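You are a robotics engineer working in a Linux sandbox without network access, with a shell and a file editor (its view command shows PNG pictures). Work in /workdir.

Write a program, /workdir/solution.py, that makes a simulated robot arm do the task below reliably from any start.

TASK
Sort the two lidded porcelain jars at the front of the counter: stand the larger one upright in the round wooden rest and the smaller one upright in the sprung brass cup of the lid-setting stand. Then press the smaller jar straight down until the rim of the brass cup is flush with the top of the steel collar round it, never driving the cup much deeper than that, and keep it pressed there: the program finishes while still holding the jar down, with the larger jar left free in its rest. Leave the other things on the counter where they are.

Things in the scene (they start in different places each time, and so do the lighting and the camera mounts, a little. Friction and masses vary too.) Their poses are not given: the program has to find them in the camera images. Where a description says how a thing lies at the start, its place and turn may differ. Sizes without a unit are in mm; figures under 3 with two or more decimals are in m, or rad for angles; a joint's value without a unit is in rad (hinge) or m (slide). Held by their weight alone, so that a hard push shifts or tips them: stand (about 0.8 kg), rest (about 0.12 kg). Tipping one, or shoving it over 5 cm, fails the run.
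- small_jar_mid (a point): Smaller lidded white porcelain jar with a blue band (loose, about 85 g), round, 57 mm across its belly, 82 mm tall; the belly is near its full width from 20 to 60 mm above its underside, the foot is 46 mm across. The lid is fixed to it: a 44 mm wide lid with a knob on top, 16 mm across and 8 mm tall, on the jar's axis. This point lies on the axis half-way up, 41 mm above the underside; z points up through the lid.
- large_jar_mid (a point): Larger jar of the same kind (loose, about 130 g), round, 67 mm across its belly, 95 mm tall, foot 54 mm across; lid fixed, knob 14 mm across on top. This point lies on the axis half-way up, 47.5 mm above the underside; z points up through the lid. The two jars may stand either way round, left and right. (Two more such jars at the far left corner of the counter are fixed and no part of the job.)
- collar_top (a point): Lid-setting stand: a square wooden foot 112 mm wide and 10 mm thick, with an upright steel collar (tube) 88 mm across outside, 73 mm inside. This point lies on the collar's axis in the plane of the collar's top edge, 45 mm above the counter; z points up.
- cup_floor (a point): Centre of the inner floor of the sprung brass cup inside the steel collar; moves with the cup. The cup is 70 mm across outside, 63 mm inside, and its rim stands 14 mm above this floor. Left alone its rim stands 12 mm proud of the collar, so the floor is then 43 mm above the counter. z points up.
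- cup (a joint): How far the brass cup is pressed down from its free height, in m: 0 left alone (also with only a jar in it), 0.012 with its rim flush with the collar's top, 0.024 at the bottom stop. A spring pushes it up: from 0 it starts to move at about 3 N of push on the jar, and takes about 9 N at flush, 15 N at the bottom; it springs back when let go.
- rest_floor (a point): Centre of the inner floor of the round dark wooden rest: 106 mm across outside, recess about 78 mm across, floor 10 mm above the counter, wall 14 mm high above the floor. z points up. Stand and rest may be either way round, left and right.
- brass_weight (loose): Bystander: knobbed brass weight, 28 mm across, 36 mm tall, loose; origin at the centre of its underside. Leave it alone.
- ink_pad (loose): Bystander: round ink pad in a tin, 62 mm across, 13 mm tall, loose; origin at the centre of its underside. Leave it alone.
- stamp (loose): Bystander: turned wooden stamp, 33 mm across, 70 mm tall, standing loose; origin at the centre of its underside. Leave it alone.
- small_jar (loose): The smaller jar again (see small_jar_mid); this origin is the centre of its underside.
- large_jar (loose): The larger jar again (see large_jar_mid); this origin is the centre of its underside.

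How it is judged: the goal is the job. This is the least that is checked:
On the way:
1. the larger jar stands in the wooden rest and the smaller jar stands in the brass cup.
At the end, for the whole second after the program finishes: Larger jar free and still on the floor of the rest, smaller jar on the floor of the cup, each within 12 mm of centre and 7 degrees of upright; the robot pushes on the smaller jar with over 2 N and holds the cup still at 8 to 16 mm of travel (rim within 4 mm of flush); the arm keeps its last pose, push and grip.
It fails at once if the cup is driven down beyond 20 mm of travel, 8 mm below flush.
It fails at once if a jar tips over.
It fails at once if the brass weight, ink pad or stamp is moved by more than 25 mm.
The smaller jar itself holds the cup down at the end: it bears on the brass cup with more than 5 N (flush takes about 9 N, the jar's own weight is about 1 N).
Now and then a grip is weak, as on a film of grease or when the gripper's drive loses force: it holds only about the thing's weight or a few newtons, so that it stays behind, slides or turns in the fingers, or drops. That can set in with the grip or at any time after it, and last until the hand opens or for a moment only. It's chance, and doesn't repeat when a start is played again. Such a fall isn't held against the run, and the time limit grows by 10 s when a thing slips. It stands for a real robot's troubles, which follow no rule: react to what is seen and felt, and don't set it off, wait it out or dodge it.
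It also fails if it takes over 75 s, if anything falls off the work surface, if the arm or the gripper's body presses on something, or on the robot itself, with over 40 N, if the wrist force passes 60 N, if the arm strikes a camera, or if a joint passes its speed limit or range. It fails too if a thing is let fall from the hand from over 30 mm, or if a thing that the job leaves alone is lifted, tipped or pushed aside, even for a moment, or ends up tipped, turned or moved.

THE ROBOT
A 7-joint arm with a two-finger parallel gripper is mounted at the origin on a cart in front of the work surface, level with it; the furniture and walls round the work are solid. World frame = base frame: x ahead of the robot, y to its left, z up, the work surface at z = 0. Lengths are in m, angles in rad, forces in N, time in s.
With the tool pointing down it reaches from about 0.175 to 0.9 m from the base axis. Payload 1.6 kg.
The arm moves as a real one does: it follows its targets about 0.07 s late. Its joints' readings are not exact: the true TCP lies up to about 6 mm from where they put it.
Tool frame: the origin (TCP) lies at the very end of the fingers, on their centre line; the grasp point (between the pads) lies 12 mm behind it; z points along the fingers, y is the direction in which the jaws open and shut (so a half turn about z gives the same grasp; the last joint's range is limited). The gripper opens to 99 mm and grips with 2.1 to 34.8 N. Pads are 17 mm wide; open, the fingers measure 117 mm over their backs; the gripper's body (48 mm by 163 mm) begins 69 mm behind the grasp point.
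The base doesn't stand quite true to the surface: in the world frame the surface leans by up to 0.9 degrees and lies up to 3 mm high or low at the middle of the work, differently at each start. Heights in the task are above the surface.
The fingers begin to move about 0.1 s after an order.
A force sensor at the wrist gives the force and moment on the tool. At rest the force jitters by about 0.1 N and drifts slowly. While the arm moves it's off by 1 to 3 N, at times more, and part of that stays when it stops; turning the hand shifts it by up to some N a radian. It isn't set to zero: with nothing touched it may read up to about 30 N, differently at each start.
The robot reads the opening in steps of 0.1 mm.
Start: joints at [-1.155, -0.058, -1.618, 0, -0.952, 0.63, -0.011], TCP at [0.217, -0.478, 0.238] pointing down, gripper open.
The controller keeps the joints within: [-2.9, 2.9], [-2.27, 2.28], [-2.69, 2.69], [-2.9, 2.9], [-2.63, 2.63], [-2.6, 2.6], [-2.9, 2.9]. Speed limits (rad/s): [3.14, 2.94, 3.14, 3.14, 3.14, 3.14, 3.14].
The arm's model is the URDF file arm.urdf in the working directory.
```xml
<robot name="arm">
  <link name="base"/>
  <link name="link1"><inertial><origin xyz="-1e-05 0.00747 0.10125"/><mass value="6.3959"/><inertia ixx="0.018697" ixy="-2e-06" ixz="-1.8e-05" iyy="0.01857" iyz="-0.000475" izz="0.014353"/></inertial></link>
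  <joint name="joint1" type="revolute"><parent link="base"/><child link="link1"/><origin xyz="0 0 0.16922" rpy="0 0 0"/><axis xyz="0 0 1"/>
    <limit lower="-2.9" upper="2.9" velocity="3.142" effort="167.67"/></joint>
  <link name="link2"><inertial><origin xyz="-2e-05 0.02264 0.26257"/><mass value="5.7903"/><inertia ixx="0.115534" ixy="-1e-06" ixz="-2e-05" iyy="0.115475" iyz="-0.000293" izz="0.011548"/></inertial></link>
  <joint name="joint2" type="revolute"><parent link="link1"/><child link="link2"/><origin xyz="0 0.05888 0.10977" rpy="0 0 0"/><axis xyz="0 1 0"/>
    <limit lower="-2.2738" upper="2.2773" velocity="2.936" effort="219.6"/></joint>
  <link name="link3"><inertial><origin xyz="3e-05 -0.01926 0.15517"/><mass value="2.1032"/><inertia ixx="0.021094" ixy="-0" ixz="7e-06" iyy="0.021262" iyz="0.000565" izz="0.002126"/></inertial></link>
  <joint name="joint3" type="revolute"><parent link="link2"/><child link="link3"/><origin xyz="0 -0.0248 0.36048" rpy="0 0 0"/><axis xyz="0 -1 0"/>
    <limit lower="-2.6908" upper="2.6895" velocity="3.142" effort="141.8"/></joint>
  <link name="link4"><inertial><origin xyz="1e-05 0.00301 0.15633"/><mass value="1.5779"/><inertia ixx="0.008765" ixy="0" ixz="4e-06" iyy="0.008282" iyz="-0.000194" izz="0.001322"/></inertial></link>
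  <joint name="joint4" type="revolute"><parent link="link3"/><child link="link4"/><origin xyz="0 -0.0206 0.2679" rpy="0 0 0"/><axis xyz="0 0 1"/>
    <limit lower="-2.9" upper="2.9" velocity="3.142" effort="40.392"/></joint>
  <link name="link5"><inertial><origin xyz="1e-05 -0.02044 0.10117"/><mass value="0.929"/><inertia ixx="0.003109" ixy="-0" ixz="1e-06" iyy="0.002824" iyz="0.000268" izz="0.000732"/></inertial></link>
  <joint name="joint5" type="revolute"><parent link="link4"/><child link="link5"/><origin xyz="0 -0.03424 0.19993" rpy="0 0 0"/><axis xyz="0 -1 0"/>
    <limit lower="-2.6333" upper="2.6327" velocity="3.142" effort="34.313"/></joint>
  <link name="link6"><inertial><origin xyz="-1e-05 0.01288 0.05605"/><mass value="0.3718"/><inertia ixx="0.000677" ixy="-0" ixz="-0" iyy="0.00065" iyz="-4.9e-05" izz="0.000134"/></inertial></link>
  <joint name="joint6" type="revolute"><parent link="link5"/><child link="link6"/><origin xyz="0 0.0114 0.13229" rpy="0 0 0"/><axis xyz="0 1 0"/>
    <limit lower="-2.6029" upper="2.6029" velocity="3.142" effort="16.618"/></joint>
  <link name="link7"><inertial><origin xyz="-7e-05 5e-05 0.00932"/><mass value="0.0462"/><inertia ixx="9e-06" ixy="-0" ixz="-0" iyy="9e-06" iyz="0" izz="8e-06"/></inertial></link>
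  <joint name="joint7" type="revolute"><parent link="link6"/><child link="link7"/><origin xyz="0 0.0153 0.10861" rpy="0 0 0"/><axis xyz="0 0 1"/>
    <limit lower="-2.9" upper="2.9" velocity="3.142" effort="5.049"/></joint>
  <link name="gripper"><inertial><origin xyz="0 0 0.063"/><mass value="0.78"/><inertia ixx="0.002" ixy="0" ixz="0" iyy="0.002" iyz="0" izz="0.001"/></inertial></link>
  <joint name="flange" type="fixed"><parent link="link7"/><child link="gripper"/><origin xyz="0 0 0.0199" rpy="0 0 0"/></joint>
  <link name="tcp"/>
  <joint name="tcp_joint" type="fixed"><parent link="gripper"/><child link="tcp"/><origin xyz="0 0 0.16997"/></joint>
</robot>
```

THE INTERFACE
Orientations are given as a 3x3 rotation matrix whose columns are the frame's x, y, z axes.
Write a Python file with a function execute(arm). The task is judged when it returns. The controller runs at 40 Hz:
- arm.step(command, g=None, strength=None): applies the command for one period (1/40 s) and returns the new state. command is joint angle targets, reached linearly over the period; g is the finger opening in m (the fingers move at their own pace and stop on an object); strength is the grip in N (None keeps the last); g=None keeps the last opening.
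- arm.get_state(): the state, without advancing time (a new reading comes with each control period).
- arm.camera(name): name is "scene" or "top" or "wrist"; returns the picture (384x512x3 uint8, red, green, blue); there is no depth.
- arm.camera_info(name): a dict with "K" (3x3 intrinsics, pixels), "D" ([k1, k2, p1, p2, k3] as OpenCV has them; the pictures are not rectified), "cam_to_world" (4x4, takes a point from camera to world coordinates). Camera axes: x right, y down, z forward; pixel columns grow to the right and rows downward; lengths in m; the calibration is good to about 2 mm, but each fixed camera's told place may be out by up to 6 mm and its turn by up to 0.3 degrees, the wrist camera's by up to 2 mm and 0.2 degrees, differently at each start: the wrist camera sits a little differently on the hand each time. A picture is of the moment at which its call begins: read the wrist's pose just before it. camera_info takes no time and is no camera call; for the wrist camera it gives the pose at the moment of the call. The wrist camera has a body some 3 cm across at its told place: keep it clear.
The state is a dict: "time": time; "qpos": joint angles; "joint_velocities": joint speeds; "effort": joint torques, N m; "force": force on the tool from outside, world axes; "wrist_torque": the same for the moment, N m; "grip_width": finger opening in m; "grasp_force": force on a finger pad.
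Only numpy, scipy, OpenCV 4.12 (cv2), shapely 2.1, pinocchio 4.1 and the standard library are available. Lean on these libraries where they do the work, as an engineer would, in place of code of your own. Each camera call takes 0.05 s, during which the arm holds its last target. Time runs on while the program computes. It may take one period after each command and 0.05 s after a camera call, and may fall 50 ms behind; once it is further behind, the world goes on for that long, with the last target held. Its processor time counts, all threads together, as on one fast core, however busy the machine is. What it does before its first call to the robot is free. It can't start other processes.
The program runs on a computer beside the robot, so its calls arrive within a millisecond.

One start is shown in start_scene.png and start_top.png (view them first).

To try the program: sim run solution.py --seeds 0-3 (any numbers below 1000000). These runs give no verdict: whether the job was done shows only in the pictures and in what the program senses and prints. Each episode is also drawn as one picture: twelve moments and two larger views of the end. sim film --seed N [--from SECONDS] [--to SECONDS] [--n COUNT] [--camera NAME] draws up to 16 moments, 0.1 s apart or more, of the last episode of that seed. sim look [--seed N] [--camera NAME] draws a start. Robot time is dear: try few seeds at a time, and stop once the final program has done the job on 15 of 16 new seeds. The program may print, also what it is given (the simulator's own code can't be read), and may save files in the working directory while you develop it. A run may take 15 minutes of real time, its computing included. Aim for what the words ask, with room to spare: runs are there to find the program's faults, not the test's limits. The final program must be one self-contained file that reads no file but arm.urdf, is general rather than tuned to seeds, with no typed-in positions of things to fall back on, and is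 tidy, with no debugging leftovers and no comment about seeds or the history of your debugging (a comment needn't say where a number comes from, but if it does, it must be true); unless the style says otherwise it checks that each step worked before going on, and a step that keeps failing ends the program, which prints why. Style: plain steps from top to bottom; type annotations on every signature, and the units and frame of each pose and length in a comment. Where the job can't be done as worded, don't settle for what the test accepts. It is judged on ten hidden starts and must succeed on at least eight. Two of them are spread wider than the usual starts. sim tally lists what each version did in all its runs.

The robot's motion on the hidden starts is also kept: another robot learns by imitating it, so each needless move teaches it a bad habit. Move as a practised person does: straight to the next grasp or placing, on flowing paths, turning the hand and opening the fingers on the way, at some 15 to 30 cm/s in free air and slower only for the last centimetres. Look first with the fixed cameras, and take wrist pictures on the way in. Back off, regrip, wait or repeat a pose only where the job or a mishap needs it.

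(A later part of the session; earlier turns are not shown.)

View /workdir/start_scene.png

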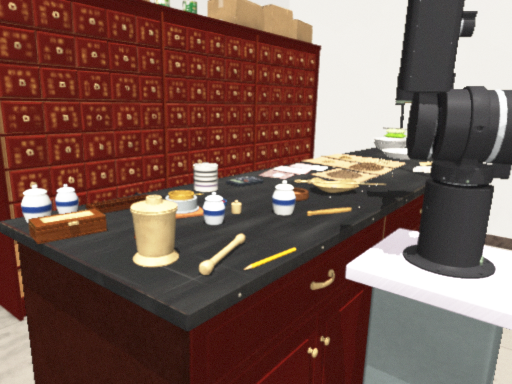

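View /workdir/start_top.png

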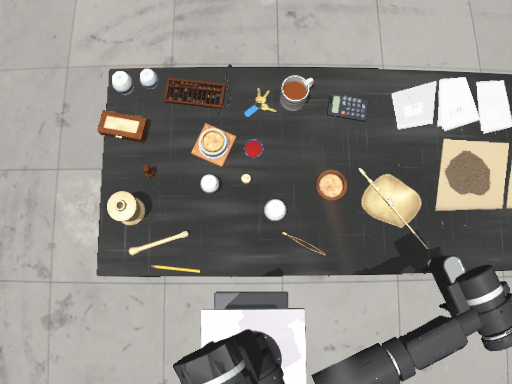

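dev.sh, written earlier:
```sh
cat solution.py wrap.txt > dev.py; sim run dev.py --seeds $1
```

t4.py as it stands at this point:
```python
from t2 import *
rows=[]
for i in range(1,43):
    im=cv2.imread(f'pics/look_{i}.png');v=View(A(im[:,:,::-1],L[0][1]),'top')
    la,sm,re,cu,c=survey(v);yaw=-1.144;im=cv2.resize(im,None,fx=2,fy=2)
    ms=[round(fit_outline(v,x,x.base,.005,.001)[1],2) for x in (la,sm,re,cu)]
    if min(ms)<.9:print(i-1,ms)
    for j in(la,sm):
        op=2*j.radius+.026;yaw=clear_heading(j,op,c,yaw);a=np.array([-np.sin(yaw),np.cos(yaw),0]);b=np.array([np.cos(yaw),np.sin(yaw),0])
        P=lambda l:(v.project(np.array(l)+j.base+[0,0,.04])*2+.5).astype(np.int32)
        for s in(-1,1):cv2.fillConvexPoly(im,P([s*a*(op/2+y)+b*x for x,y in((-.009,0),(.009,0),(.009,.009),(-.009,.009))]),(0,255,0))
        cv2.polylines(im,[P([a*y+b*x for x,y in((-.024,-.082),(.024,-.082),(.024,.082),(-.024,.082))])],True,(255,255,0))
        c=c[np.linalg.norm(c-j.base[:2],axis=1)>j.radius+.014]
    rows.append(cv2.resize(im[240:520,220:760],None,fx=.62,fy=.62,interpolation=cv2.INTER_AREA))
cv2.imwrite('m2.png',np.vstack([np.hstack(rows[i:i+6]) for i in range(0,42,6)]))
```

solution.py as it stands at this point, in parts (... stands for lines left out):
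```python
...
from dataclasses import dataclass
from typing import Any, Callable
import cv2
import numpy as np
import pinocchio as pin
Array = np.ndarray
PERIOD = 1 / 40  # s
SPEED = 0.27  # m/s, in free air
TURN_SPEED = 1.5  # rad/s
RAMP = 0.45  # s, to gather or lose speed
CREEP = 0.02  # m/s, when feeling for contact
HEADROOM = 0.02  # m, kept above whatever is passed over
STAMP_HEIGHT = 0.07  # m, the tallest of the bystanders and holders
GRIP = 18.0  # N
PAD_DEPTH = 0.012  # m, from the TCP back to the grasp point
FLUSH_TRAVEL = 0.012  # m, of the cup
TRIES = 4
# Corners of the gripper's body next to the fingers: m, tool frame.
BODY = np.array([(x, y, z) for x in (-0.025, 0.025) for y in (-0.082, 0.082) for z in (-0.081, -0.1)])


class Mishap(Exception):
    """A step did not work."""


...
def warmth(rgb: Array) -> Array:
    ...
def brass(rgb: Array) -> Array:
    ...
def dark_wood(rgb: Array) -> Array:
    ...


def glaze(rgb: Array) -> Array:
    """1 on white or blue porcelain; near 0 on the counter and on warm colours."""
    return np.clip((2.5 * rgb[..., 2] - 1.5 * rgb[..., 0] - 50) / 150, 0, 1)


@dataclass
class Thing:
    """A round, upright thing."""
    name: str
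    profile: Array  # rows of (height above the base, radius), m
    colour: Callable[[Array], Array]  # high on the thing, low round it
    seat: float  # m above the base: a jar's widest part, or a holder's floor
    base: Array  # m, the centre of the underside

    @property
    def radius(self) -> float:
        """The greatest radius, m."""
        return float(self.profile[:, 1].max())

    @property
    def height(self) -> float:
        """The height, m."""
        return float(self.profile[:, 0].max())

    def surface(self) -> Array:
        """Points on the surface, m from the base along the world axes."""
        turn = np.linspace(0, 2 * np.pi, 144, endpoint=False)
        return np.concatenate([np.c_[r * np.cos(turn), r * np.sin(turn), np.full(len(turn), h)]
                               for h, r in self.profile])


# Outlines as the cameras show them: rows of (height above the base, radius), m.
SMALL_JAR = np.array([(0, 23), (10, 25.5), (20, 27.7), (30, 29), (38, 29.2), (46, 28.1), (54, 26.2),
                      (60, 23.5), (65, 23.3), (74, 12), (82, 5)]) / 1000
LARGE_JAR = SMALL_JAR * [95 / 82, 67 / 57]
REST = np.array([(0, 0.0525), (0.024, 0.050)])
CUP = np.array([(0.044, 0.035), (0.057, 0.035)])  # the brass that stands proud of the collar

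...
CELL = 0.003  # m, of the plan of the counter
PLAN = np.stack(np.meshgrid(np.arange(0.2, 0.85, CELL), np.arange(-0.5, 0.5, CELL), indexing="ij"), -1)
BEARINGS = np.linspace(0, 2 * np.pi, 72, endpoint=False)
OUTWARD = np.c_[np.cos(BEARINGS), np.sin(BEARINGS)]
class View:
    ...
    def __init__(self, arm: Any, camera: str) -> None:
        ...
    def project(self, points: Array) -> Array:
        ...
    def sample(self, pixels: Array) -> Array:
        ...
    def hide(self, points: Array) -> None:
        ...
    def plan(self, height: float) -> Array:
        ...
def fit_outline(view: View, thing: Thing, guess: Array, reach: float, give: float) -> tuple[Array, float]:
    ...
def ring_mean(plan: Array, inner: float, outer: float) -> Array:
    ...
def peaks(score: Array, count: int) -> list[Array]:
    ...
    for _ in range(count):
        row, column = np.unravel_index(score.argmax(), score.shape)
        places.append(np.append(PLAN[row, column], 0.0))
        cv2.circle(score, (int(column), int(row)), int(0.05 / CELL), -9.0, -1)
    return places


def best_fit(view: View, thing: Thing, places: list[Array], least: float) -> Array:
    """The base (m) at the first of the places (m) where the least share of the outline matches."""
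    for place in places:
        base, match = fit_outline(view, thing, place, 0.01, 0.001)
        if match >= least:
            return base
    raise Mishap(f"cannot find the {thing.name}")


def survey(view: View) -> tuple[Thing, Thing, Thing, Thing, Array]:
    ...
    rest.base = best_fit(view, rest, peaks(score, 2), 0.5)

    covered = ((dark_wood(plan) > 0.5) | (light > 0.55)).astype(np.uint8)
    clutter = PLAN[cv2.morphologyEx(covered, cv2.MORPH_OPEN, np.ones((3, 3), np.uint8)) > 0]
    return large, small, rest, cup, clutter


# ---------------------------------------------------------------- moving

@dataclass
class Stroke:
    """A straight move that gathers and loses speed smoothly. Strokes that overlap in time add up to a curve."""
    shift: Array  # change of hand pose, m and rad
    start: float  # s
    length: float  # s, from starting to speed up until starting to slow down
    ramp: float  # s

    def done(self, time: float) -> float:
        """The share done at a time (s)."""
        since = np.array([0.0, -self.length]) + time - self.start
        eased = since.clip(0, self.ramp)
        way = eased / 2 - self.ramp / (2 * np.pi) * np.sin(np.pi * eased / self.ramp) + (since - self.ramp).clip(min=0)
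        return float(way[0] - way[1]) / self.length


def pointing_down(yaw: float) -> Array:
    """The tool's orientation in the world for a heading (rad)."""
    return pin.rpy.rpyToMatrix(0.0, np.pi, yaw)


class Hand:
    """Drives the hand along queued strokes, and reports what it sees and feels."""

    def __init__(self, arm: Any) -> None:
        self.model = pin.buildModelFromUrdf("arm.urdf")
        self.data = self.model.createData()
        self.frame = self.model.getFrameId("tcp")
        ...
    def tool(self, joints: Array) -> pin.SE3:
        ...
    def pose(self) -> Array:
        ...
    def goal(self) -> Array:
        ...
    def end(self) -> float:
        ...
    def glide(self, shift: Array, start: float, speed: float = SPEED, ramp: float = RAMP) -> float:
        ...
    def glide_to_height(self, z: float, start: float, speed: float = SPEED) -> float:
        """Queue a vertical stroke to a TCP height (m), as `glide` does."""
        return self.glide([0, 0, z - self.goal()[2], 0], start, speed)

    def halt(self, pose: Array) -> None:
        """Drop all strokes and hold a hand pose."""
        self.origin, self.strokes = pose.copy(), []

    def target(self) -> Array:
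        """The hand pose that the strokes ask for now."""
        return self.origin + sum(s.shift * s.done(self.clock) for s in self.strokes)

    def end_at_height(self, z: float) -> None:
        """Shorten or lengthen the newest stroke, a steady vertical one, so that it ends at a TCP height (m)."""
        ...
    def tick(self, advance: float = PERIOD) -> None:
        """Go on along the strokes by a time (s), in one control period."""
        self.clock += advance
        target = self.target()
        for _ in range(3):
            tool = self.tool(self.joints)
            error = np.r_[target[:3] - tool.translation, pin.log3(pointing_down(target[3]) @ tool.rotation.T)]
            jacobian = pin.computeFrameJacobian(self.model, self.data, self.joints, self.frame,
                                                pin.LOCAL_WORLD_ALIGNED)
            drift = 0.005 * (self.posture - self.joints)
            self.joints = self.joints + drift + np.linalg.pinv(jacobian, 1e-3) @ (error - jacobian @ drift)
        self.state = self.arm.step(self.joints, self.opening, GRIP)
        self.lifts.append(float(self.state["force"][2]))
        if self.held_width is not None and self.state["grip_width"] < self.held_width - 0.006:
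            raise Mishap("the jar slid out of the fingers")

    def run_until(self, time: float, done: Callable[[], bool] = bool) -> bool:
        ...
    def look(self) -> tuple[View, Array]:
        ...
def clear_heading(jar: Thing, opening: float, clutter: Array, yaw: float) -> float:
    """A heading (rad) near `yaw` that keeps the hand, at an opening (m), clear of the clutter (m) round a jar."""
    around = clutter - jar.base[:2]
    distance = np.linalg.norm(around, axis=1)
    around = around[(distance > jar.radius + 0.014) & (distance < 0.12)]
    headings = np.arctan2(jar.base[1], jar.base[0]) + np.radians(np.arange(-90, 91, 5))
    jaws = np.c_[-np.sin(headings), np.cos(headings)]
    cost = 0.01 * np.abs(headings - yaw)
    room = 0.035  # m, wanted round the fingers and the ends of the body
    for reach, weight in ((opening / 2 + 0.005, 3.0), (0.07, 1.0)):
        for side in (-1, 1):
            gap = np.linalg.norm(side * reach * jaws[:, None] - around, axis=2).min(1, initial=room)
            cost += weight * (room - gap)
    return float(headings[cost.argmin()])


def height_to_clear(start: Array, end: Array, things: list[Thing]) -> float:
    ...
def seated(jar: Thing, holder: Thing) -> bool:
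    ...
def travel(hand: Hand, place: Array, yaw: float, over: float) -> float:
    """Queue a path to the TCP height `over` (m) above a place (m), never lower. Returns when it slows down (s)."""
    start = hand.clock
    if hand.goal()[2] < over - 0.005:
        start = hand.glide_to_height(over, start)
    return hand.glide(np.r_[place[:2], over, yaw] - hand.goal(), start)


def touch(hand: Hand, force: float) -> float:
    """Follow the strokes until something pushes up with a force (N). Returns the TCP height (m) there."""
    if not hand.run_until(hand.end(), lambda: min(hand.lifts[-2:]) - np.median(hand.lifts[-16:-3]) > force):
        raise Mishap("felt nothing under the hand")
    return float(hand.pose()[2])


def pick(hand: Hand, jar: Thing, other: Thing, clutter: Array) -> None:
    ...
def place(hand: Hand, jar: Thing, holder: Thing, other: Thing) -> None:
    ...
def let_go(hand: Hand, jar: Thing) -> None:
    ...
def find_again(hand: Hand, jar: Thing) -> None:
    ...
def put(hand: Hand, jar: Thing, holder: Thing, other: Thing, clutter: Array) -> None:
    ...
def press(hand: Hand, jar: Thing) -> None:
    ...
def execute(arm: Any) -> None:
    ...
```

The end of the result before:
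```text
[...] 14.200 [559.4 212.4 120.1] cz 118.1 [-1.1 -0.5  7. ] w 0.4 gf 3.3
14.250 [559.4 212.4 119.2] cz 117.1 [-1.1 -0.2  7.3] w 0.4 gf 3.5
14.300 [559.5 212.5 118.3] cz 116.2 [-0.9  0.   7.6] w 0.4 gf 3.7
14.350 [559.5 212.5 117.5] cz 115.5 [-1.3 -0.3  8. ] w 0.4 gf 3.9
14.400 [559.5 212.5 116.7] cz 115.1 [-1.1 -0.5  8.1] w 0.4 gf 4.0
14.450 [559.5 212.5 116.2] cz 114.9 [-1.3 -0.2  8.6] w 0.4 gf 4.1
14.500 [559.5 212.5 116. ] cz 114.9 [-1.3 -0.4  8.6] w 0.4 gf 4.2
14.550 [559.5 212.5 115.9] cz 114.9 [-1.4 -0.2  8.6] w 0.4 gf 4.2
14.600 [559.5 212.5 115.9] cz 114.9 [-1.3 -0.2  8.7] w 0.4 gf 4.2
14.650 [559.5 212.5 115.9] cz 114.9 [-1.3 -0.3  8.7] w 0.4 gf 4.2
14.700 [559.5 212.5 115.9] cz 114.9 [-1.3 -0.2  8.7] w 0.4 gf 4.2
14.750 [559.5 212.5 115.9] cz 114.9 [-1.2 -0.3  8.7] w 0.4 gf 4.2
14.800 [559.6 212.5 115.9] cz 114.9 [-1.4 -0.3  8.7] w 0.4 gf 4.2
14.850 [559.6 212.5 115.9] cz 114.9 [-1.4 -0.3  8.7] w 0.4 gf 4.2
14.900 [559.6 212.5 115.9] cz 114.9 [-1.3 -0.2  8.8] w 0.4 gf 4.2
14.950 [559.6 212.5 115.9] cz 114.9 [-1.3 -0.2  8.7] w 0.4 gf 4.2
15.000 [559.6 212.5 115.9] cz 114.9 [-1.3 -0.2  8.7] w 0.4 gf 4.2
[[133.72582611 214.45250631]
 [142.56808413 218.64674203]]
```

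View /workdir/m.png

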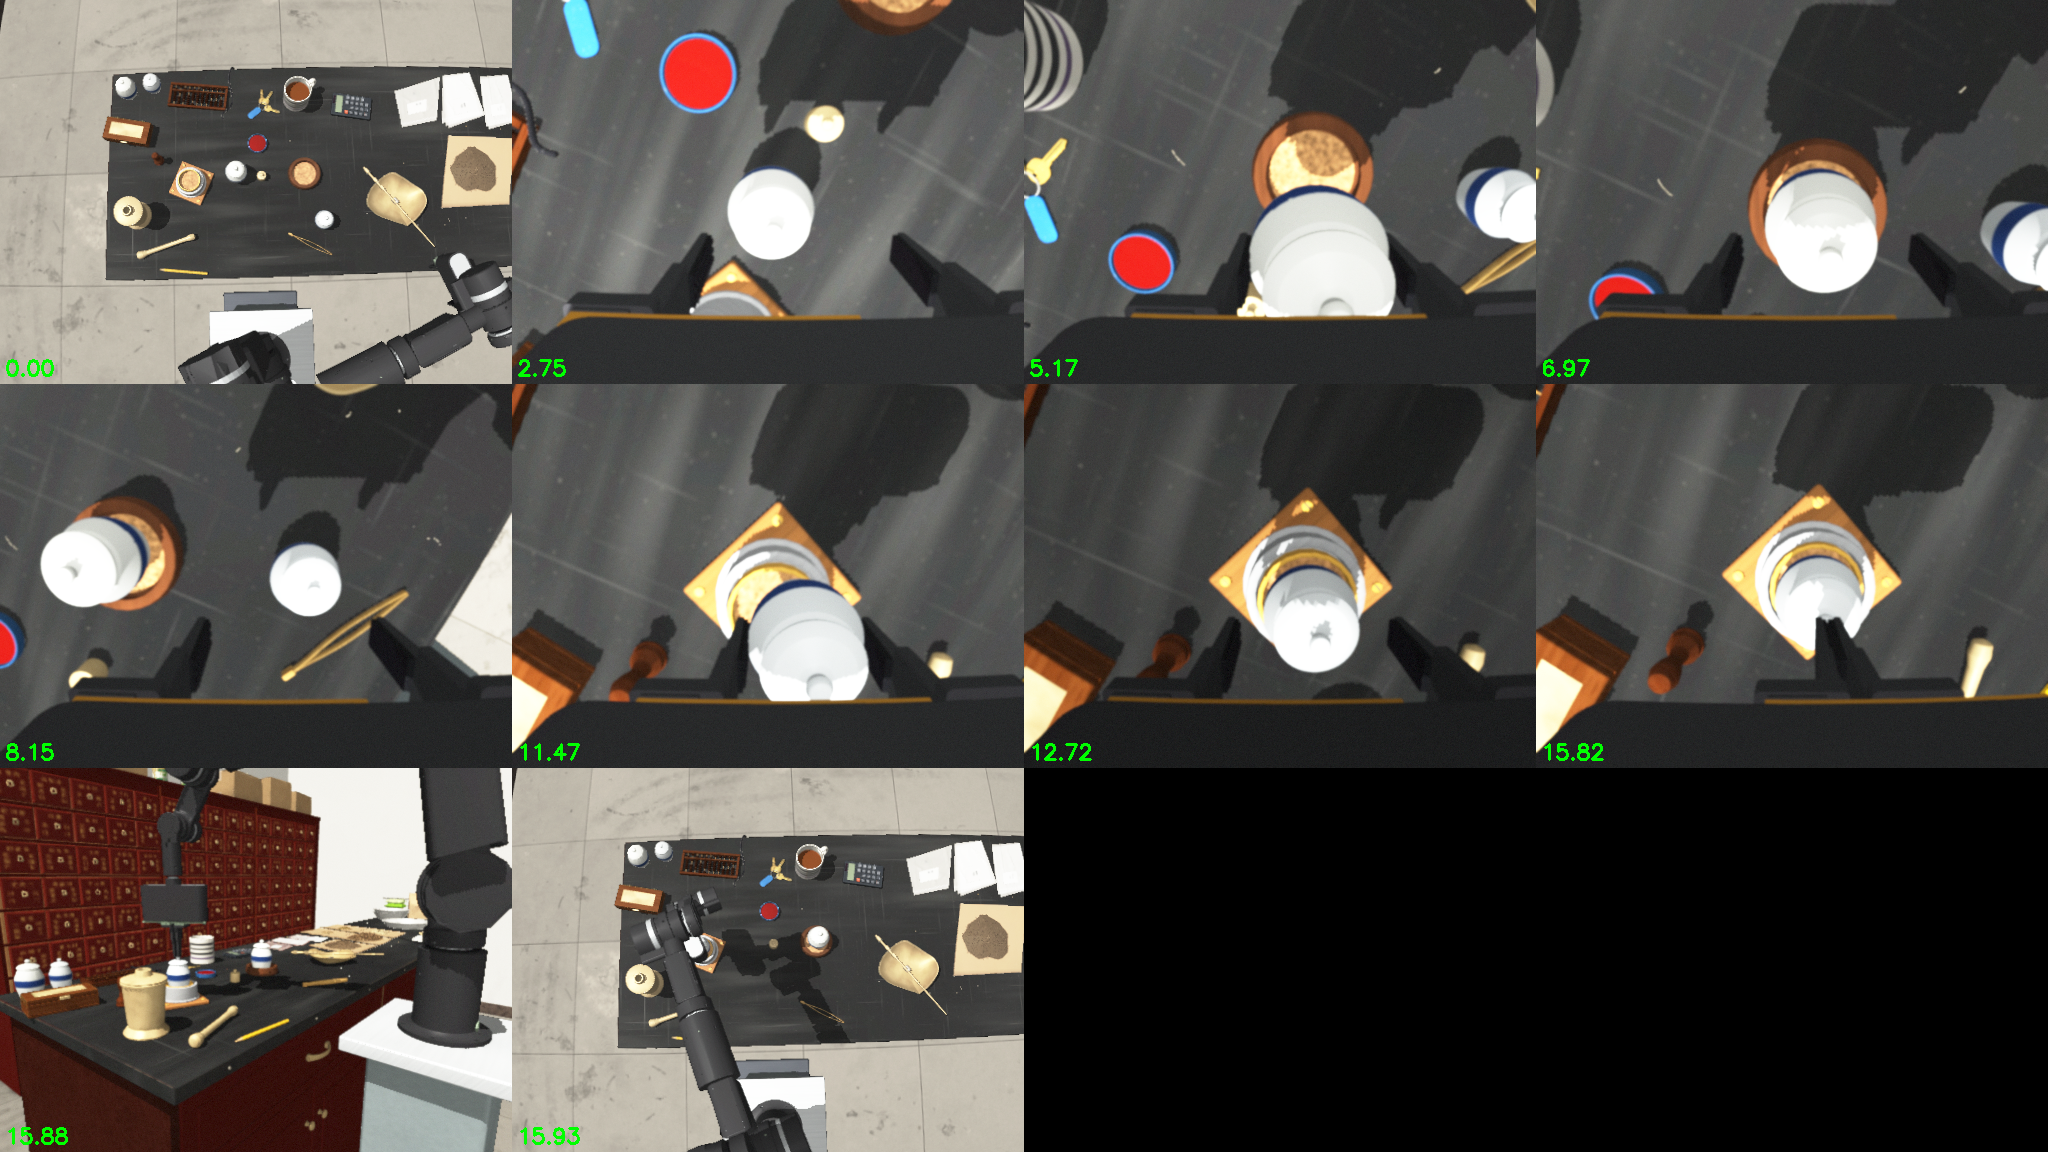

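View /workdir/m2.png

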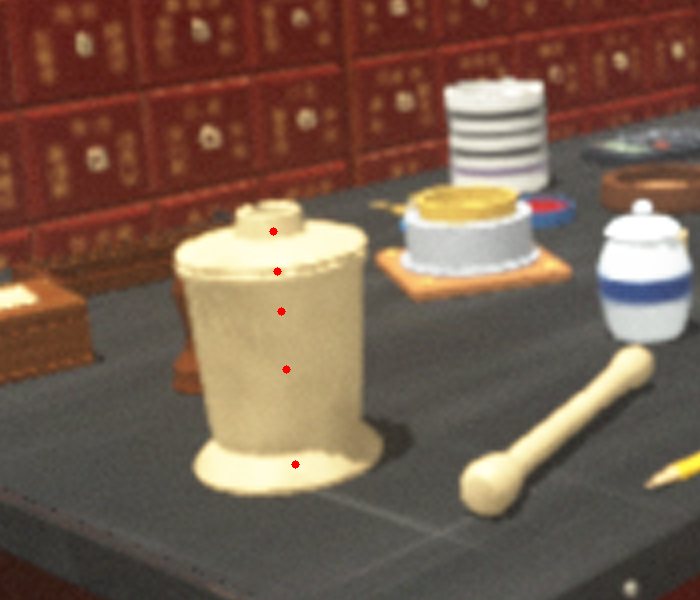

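```bash
cd /workdir; python3 - <<'E'
s=open('solution.py').read()
def rep(a,b):
    global s
    assert s.count(a)==1,a
    s=s.replace(a,b)
rep('''    cost = 0.01 * np.abs(headings - yaw)
''','''    cost = 0.15 * np.abs(headings - yaw)
''')
rep("((opening / 2 + 0.005, 3.0), (0.07, 1.0))","((opening / 2 + 0.005, 4.0), (0.075, 1.0))")
rep("cost += weight * (room - gap)","cost += weight * (1 - gap / room) ** 2")
rep("FLUSH_TRAVEL = 0.012  # m, of the cup\n","""FLUSH_TRAVEL = 0.012  # m, of the cup
FLUSH_FORCE = 9.0  # N
SPRING_RATE = 500.0  # N/m
""")
# scene container
a=s.index('def best_fit');b=s.index('# ---------------------------------------------------------------- moving')
s=s[:a]+'''def white_discs(plan: Array) -> list[Array]:
    """Places (m) that may be jars, from the colours of the plan."""
    white = glaze(plan)
    return peaks(ring_mean(white, 0, 0.026) - ring_mean(white, 0.040, 0.048), 6)


def first_fit(view: View, thing: Thing, places: list[Array], least: float, give: float = 0.001) -> Array:
    """The base (m) at the first of the places (m, height good to `give`) where the `least` share matches."""
    for place in places:
        base, match = fit_outline(view, thing, place, 0.015, give)
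        if match >= least:
            return base
    raise Mishap(f"cannot see the {thing.name} standing anywhere")


def survey(view: View) -> Scene:
    """Find everything in a picture from above."""
    large = Thing("large jar", LARGE_JAR, glaze, 0.043, np.zeros(3))
    small = Thing("small jar", SMALL_JAR, glaze, 0.038, np.zeros(3))
    rest = Thing("rest", REST, dark_wood, 0.010, np.zeros(3))
    cup = Thing("cup", CUP, brass, 0.043, np.zeros(3))
    plan = view.plan(0.04)
    white, warm, light = glaze(plan), brass(plan), plan[..., 1] / 255

    # The jars of the job are those nearest to the robot.
    discs = sorted(white_discs(plan), key=np.linalg.norm)
    large.base = first_fit(view, large, discs, 0.7)
    small.base = first_fit(view, small, [d for d in discs if np.linalg.norm(d - large.base) > 0.04], 0.7)

    # The stand is a warm disc in a steel ring on a warm foot.
    score = ring_mean(warm, 0, 0.031) + ring_mean(white - warm, 0.037, 0.043) + ring_mean(warm, 0.054, 0.062)
    cup.base = first_fit(view, cup, peaks(score, 2), 0.5)

    # The rest is a light, warm disc in a dark, warm ring.
    score = (np.minimum(ring_mean(warm, 0, 0.035), ring_mean(warm, 0.041, 0.051)) - ring_mean(warm, 0.057, 0.064)
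             + ring_mean(light, 0, 0.033) - ring_mean(light, 0.042, 0.051))
    rest.base = first_fit(view, rest, peaks(score, 2), 0.5)

    covered = ((dark_wood(plan) > 0.5) | (light > 0.55)).astype(np.uint8)
    clutter = PLAN[cv2.morphologyEx(covered, cv2.MORPH_OPEN, np.ones((3, 3), np.uint8)) > 0]
    return Scene(large, small, rest, cup, clutter)


'''+s[b:]
rep('''# Outlines as the cameras''','''@dataclass
class Scene:
    """Where things are believed to be."""
    large: Thing
    small: Thing
    rest: Thing
    cup: Thing
    clutter: Array  # rows of (x, y), m: the cells of the counter with anything on them
    aligned: bool = False  # whether the top camera's offset from the wrist camera has been taken out

    def align(self, offset: Array) -> None:
        """Shift everything by the first offset (m) found between the two cameras."""
        if not self.aligned:
            for thing in (self.large, self.small, self.rest, self.cup):
                thing.base[:2] += offset[:2]
            self.clutter, self.aligned = self.clutter + offset[:2], True

    def other(self, jar: Thing) -> Thing:
        """The other jar."""
        return self.small if jar is self.large else self.large


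# Outlines as the cameras''')
a=s.index('def touch(')
s=s[:a]+'''def touch(hand: Hand, height: float, force: float) -> bool:
    """Follow the strokes down until a push of `force` (N) is felt near a TCP height (m). Returns whether it was."""
    while hand.clock < hand.end():
        hand.tick()
        push = np.mean(hand.lifts[-2:]) - np.median(hand.lifts[-16:-3])  # N
        if hand.pose()[2] < height + 0.009:
            if push > force:
                return True
        elif push > 5.0:
            raise Mishap("the hand was stopped too high")
    return False


def pick(hand: Hand, scene: Scene, jar: Thing) -> None:
    """Come down round a jar, steering by the wrist camera, and grip its belly."""
    opening = 2 * jar.radius + 0.026  # m
    yaw = clear_heading(jar, opening, scene.clutter, hand.goal()[3])
    arrival = travel(hand, jar.base, yaw, height_to_clear(hand.goal(), jar.base, [scene.large, scene.small]) + 0.015)
    hand.run_until(arrival - 0.1)
    hand.opening = opening
    hand.glide_to_height(jar.base[2] + jar.seat - PAD_DEPTH, arrival + 0.1, 0.18)

    hand.run_until(arrival + 0.2)
    base, match = fit_outline(hand.look()[0], jar, jar.base, 0.025, 0.004)
    print("DBG", jar.name, base, base - jar.base, match)
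    if match < 0.45:
        raise Mishap(f"the {jar.name} is not where it was seen")
    hand.glide(np.append(base - jar.base, 0), hand.clock, ramp=0.25)
    scene.align(base - jar.base)
    jar.base = base

    hand.run_until(hand.end() - 0.1)
    hand.opening = 0.0
    if not hand.run_until(hand.clock + 0.6, lambda: hand.state["grasp_force"] > 0.7 * GRIP):
        raise Mishap(f"the grip on the {jar.name} is weak")
    hand.run_until(hand.clock + 0.05)
    if abs(hand.state["grip_width"] - 2 * jar.radius) > 0.007:
        raise Mishap(f"the fingers missed the belly of the {jar.name}")
    hand.held_width = hand.state["grip_width"]
    scene.clutter = scene.clutter[np.linalg.norm(scene.clutter - base[:2], axis=1) > jar.radius + 0.014]


def place(hand: Hand, scene: Scene, jar: Thing, holder: Thing) -> None:
    """Carry the held jar to its holder, line the two up in one wrist picture, and set it down by touch."""
    hang = np.array([0, 0, PAD_DEPTH - jar.seat])  # m, from the TCP to the jar's base
    over = height_to_clear(hand.goal(), holder.base, [scene.other(jar)]) - hang[2]
    arrival = travel(hand, holder.base, hand.goal()[3], over)
    aim = holder.base + [0, 0, holder.seat] - hang  # m, the TCP when the jar stands
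    slowing = hand.glide_to_height(aim[2] + 0.008, arrival + 0.2, 0.15)

    hand.run_until(arrival + 0.28)
    view, tcp = hand.look()
    base, match = fit_outline(view, jar, tcp + hang, 0.012, 0.004)
    print("DBG in hand", base - tcp, match)
    if match >= 0.2:
        hang = base - tcp
    view.hide(tcp + hang + jar.surface())
    base, match = fit_outline(view, holder, holder.base, 0.015, 0.004)
    print("DBG", holder.name, base, base - holder.base, match)
    if match < 0.2:
        raise Mishap(f"the {holder.name} is not where it was seen")
    holder.base = base
    floor = holder.base + [0, 0, holder.seat]  # m
    hand.glide(np.append(floor - hang - aim, 0), hand.clock, ramp=0.25)

    hand.glide([0, 0, -0.016, 0], slowing + 0.1, CREEP, 0.3)
    felt = touch(hand, floor[2] - hang[2], 2.6)
    hand.halt(np.r_[hand.target()[:2], hand.pose()[2], hand.goal()[3]])
    jar.base = hand.pose()[:3] + hang if felt else floor
    print("DBG touch", felt, jar.base - floor, hand.state["time"])


def let_go(hand: Hand, jar: Thing) -> None:
    """Open the fingers, rise clear of the jar and see where it stands."""
    hand.held_width, hand.opening = None, 2 * jar.radius + 0.02
    if not hand.run_until(hand.clock + 0.8, lambda: hand.state["grip_width"] > 2 * jar.radius + 0.004):
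        raise Mishap("the fingers did not open")
    slowing = hand.glide_to_height(jar.base[2] + jar.height + 0.008, hand.clock)
    hand.run_until(slowing + 0.15)
    base, match = fit_outline(hand.look()[0], jar, jar.base, 0.01, 0.002)
    print("DBG left", base - jar.base, match)
    if match < 0.3:
        raise Mishap(f"the {jar.name} is not standing where it was put")
    jar.base = base


def find_again(hand: Hand, scene: Scene, jar: Thing, holder: Thing) -> None:
    """After losing a jar: open the hand, rise and look for it, first in its holder and then all round."""
    hand.held_width, hand.opening = None, 2 * jar.radius + 0.026
    hand.run_until(hand.clock + 0.35)
    hand.glide_to_height(0.19, hand.clock)
    hand.run_until(hand.end())
    view, tcp = hand.look()
    discs = [d for d in white_discs(view.plan(0.04)) if np.linalg.norm((d - scene.other(jar).base)[:2]) > 0.045]
    discs.sort(key=lambda disc: np.linalg.norm(disc - tcp))
    jar.base = first_fit(view, jar, [holder.base + [0, 0, holder.seat]] + discs, 0.5, 0.01)
    print("DBG again", jar.base)


def put(hand: Hand, scene: Scene, jar: Thing, holder: Thing) -> None:
    """Stand a jar in its holder, trying again after a mishap."""
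    for _ in range(TRIES):
        try:
            if not hand.holding():
                pick(hand, scene, jar)
            place(hand, scene, jar, holder)
            let_go(hand, jar)
        except Mishap as mishap:
            print(f"At {hand.state['time']:.1f} s {mishap}.")
            hand.brake()
            if hand.holding():
                continue
            find_again(hand, scene, jar, holder)
        if seated(jar, holder):
            print(f"The {jar.name} stands in the {holder.name}.")
            return
    raise Mishap(f"the {jar.name} could not be stood in the {holder.name}")


def press(hand: Hand, jar: Thing) -> None:
    """Press the jar down by its knob with the shut fingertips until the cup is flush, and stay there."""
    knob = jar.base + [0, 0, jar.height]  # m
    hand.opening = 0.0
    slowing = hand.glide(np.append(knob + [0, 0, 0.009] - hand.goal()[:3], 0), hand.clock)
    hand.run_until(slowing)
    if not hand.run_until(slowing + 1.0, lambda: hand.state["grip_width"] < 0.04):
        raise Mishap("the fingers did not shut above the knob")
    hand.glide([0, 0, -0.026, 0], hand.clock, CREEP, 0.3)
    if not touch(hand, knob[2], 1.7) or hand.pose()[2] < knob[2] - 0.01:
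        raise Mishap("the fingertips missed the knob")

    # The cup starts to give at the touch, so its travel counts from there.
    height, free = hand.pose()[2], np.median(hand.lifts[-12:-3])  # m, N
    print("DBG knob", height - knob[2], hand.state["time"])
    hand.end_at_height(height - FLUSH_TRAVEL - 0.001)  # the arm yields about 1 mm under the load

    # The spring's force is the check on that travel; if the two disagree, split the difference.
    for _ in range(TRIES):
        if hand.run_until(hand.end() + 0.2, lambda: np.mean(hand.lifts[-3:]) - free > FLUSH_FORCE + 3.5):
            hand.halt(hand.pose())
        force = np.mean(hand.lifts[-3:]) - free  # N
        if abs(force - FLUSH_FORCE) < 2.0:
            print(f"Holding the jar {1000 * (height - hand.pose()[2]):.1f} mm down with {force:.1f} N.")
            return
        if force < 2.0:
            break
        hand.glide([0, 0, 0.5 * (force - FLUSH_FORCE) / SPRING_RATE, 0], hand.clock, CREEP)
        hand.run_until(hand.end())
    raise Mishap(f"the jar pushes back with {force:.1f} N, which is not the force at flush")


def execute(arm: Any) -> None:
    """Do the job, or print why it cannot be done."""
    hand = Hand(arm)
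    try:
        scene = survey(View(arm, "top"))
        put(hand, scene, scene.large, scene.rest)
        put(hand, scene, scene.small, scene.cup)
        for _ in range(TRIES):
            try:
                press(hand, scene.small)
                return
            except Mishap as mishap:
                print(f"At {hand.state['time']:.1f} s {mishap}.")
                hand.brake()
                find_again(hand, scene, scene.small, scene.cup)
                if not seated(scene.small, scene.cup):
                    put(hand, scene, scene.small, scene.cup)
        raise Mishap("the small jar could not be pressed flush")
    except Mishap as mishap:
        print(f"Stopped: {mishap}.")
'''
rep('''    def target(self)''','''    def brake(self) -> None:
        """Drop all strokes and come to rest where the hand is."""
        self.halt(self.pose())

    def holding(self) -> bool:
        """Whether the fingers are still round the belly of the jar that they gripped."""
        return self.held_width is not None and self.state["grip_width"] > self.held_width - 0.006

    def target(self)''')
rep('''if self.held_width is not None and self.state["grip_width"] < self.held_width - 0.006:''','''if self.held_width is not None and not self.holding():''')
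open('solution.py','w').write(s)
E
sed -i 's/la,sm,re,cu,c=survey(v)/S=survey(v);la,sm,re,cu,c=S.large,S.small,S.rest,S.cup,S.clutter/' t4.py; python3 t4.py; sh dev.sh 20-20;sh dev.sh 25-25; sh dev.sh 35-35; sh dev.sh 11-11; sh dev.sh 14-15
```

View /workdir/m2.png

```text
21 [0.96, 1.0, 0.83, 1.0]
41 [1.0, 1.0, 0.89, 1.0]
seed 20: ran (16.5 s)
  peaks (forces smoothed over 0.04 s; joint_speed as a share of its limit): {'wrist_N': 8.9, 'joint_speed': 0.24}
  printed:
    DBG large jar [ 0.4775 -0.1041  0.0021] [0.0051 0.0046 0.0021] 0.9861111111111112
    DBG in hand [-0.0016  0.0003 -0.0296] 0.4583333333333333
    DBG rest [0.6671 0.084  0.0028] [ 0.0001 -0.0008  0.0029] 0.5416666666666666
    DBG touch True [ 0.0006 -0.      0.0008] 5.8
    DBG left [ 0.0005 -0.0001 -0.0011] 0.6666666666666666
    The large jar stands in the rest.
    DBG small jar [0.4421 0.0848 0.0021] [0.0023 0.0007 0.0021] 1.0
    DBG in hand [-0.0015  0.0008 -0.0256] 0.4305555555555556
    DBG cup [ 0.6005 -0.1557  0.0033] [ 0.0003 -0.0025  0.0033] 0.625
    DBG touch True [-0.0003  0.0003  0.0035] 11.4
    DBG left [ 0.0009 -0.0002 -0.0023] 0.5972222222222222
    The small jar stands in the cup.
    DBG knob -0.0007668986498247932 13.1
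    Holding the jar 11.8 mm down with 8.7 N.
    d/run005_e8df.pkl
seed 20 drawn, picture: /workdir/pics/film_7_20.png
1 run
seed 25: ran (16.45 s)
  peaks (forces smoothed over 0.04 s; joint_speed as a share of its limit): {'wrist_N': 12.89, 'joint_speed': 0.24}
  printed:
    DBG large jar [ 0.502  -0.0936  0.0022] [ 0.0096 -0.0005  0.0022] 1.0
    DBG in hand [-0.0003  0.0021 -0.0304] 0.4166666666666667
    DBG rest [ 0.6223 -0.1527  0.003 ] [ 0.0003 -0.0012  0.0031] 0.625
    DBG touch True [ 0.0003 -0.0002 -0.001 ] 5.475
    DBG left [ 0.0011 -0.0003 -0.0025] 0.6666666666666666
    The large jar stands in the rest.
    DBG small jar [0.5114 0.2397 0.0023] [0.0028 0.0032 0.0024] 1.0
    DBG in hand [-0.0004  0.0021 -0.0266] 0.3888888888888889
    DBG cup [0.551  0.1102 0.0012] [0.0041 0.0015 0.0012] 0.5972222222222222
    DBG touch True [0.0005 0.0002 0.0007] 11.375
    DBG left [ 0.0009 -0.     -0.0015] 0.6111111111111112
    The small jar stands in the cup.
    DBG knob -0.00017733069253503264 13.05
    Holding the jar 12.0 mm down with 8.7 N.
    d/run006_f644.pkl
seed 25 drawn, picture: /workdir/pics/film_8_25.png
1 run
seed 35: ran (17.8 s)
  peaks (forces smoothed over 0.04 s; joint_speed as a share of its limit): {'wrist_N': 10.67, 'joint_speed': 0.19}
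  printed:
    DBG large jar [ 0.4891 -0.0922 -0.0015] [ 0.0043 -0.0027 -0.0015] 1.0
    DBG in hand [-0.002   0.0012 -0.0307] 0.4444444444444444
    DBG rest [0.6847 0.0772 0.0011] [-0.0006  0.0003  0.0012] 0.5972222222222222
    DBG touch True [ 0.0003 -0.0001 -0.001 ] 5.95
    DBG left [ 0.001  -0.0001 -0.0011] 0.6666666666666666
    The large jar stands in the rest.
    DBG small jar [0.4414 0.2568 0.0008] [ 0.0005 -0.0002  0.0008] 0.9166666666666666
    DBG in hand [-0.0017 -0.0007 -0.0247] 0.4166666666666667
    DBG cup [ 0.6681 -0.1965 -0.0016] [ 0.0009 -0.002  -0.0016] 0.5972222222222222
    DBG touch True [ 0.0007 -0.      0.0004] 12.875
    DBG left [-0.      0.0003 -0.0018] 0.6527777777777778
    The small jar stands in the cup.
    DBG knob 0.002900794588183847 14.4
    Holding the jar 11.6 mm down with 9.0 N.
    d/run007_1ea3.pkl
seed 35 drawn, picture: /workdir/pics/film_9_35.png
1 run
seed 11: ran (18.25 s)
  peaks (forces smoothed over 0.04 s; joint_speed as a share of its limit): {'wrist_N': 12.48, 'joint_speed': 0.2}
  printed:
    DBG large jar [ 0.5597  0.0395 -0.0003] [ 0.0129  0.0009 -0.0002] 0.9861111111111112
    DBG in hand [-0.0018  0.0005 -0.033 ] 0.4305555555555556
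    DBG rest [ 0.5872 -0.2094  0.0006] [-0.0021 -0.0042  0.0007] 0.6111111111111112
    DBG touch True [ 0.0003 -0.0001 -0.001 ] 6.425
    DBG left [ 0.001  -0.0001  0.0002] 0.6944444444444444
    The large jar stands in the rest.
    DBG small jar [ 0.3602 -0.275   0.003 ] [-0.0049 -0.0055  0.003 ] 0.8055555555555556
    DBG in hand [-0.0017  0.0017 -0.0276] 0.4027777777777778
    DBG cup [ 0.6922  0.1983 -0.0021] [ 0.002   0.0016 -0.002 ] 0.4583333333333333
    DBG touch True [-0.001  -0.0004  0.0036] 13.025
    DBG left [ 0.0018  0.0008 -0.0003] 0.5694444444444444
    The small jar stands in the cup.
    DBG knob -0.003159424631085511 14.85
    Holding the jar 11.5 mm down with 8.6 N.
    d/run008_d3bb.pkl
seed 11 drawn, picture: /workdir/pics/film_10_11.png
1 run
seed 14: ran (16.5 s)
  peaks (forces smoothed over 0.04 s; joint_speed as a share of its limit): {'wrist_N': 12.44, 'joint_speed': 0.3}
  printed:
    DBG large jar [ 0.5483 -0.0753  0.0006] [ 0.0048 -0.0082  0.0006] 0.9583333333333334
    DBG in hand [-0.002   0.0003 -0.031 ] 0.4444444444444444
    DBG rest [0.6092 0.1296 0.0008] [ 0.0015 -0.0004  0.0008] 0.5972222222222222
    DBG touch True [ 0.0005 -0.0003 -0.0004] 6.05
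    DBG left [ 0.0007  0.0002 -0.0011] 0.7083333333333334
    The large jar stands in the rest.
    DBG small jar [0.5026 0.0906 0.0056] [0.0035 0.0001 0.0056] 0.8194444444444444
    DBG in hand [-0.0031  0.0001 -0.0297] 0.375
    DBG cup [ 0.6802 -0.1037 -0.0011] [ 0.0013 -0.0025 -0.0011] 0.625
    DBG touch True [-0.0004  0.0003  0.0054] 11.375
    DBG left [ 0.0006  0.     -0.0007] 0.625
    The small jar stands in the cup.
    DBG knob -0.0011460093148715489 13.1
    Holding the jar 11.6 mm down with 8.7 N.
    d/run009_de8e.pkl
seed 15: ran (18.97 s)
  peaks (forces smoothed over 0.04 s; joint_speed as a share of its limit): {'wrist_N': 11.59, 'joint_speed': 0.24}
  printed:
    DBG large jar [0.4711 0.2501 0.0025] [ 0.0072 -0.0004  0.0025] 0.8333333333333334
    DBG in hand [-0.0007  0.002  -0.0311] 0.3611111111111111
    DBG rest [ 0.6033 -0.2861 -0.0006] [-0.0009 -0.0075 -0.0006] 0.5694444444444444
    DBG touch True [ 0.0001 -0.0002 -0.0022] 8.25
    DBG left [ 0.0006 -0.0002 -0.0001] 0.5972222222222222
    The large jar stands in the rest.
    DBG small jar [ 0.5144 -0.2056 -0.0032] [-0.004  -0.0034 -0.0032] 0.6805555555555556
    DBG in hand [ 0.0015  0.0002 -0.0261] 0.4861111111111111
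    DBG cup [ 0.6321  0.1043 -0.0009] [ 0.0019 -0.0016 -0.0009] 0.5416666666666666
    DBG touch True [ 0.0007 -0.0003  0.0018] 13.775
    DBG left [ 0.0001 -0.0002  0.0017] 0.6805555555555556
    The small jar stands in the cup.
    DBG knob -0.0026717558711773226 15.575
    Holding the jar 11.9 mm down with 8.3 N.
    d/run010_2ca5.pkl
seed 14 drawn, picture: /workdir/pics/film_12_14.png
seed 15 drawn, picture: /workdir/pics/film_12_15.png
2 run
```

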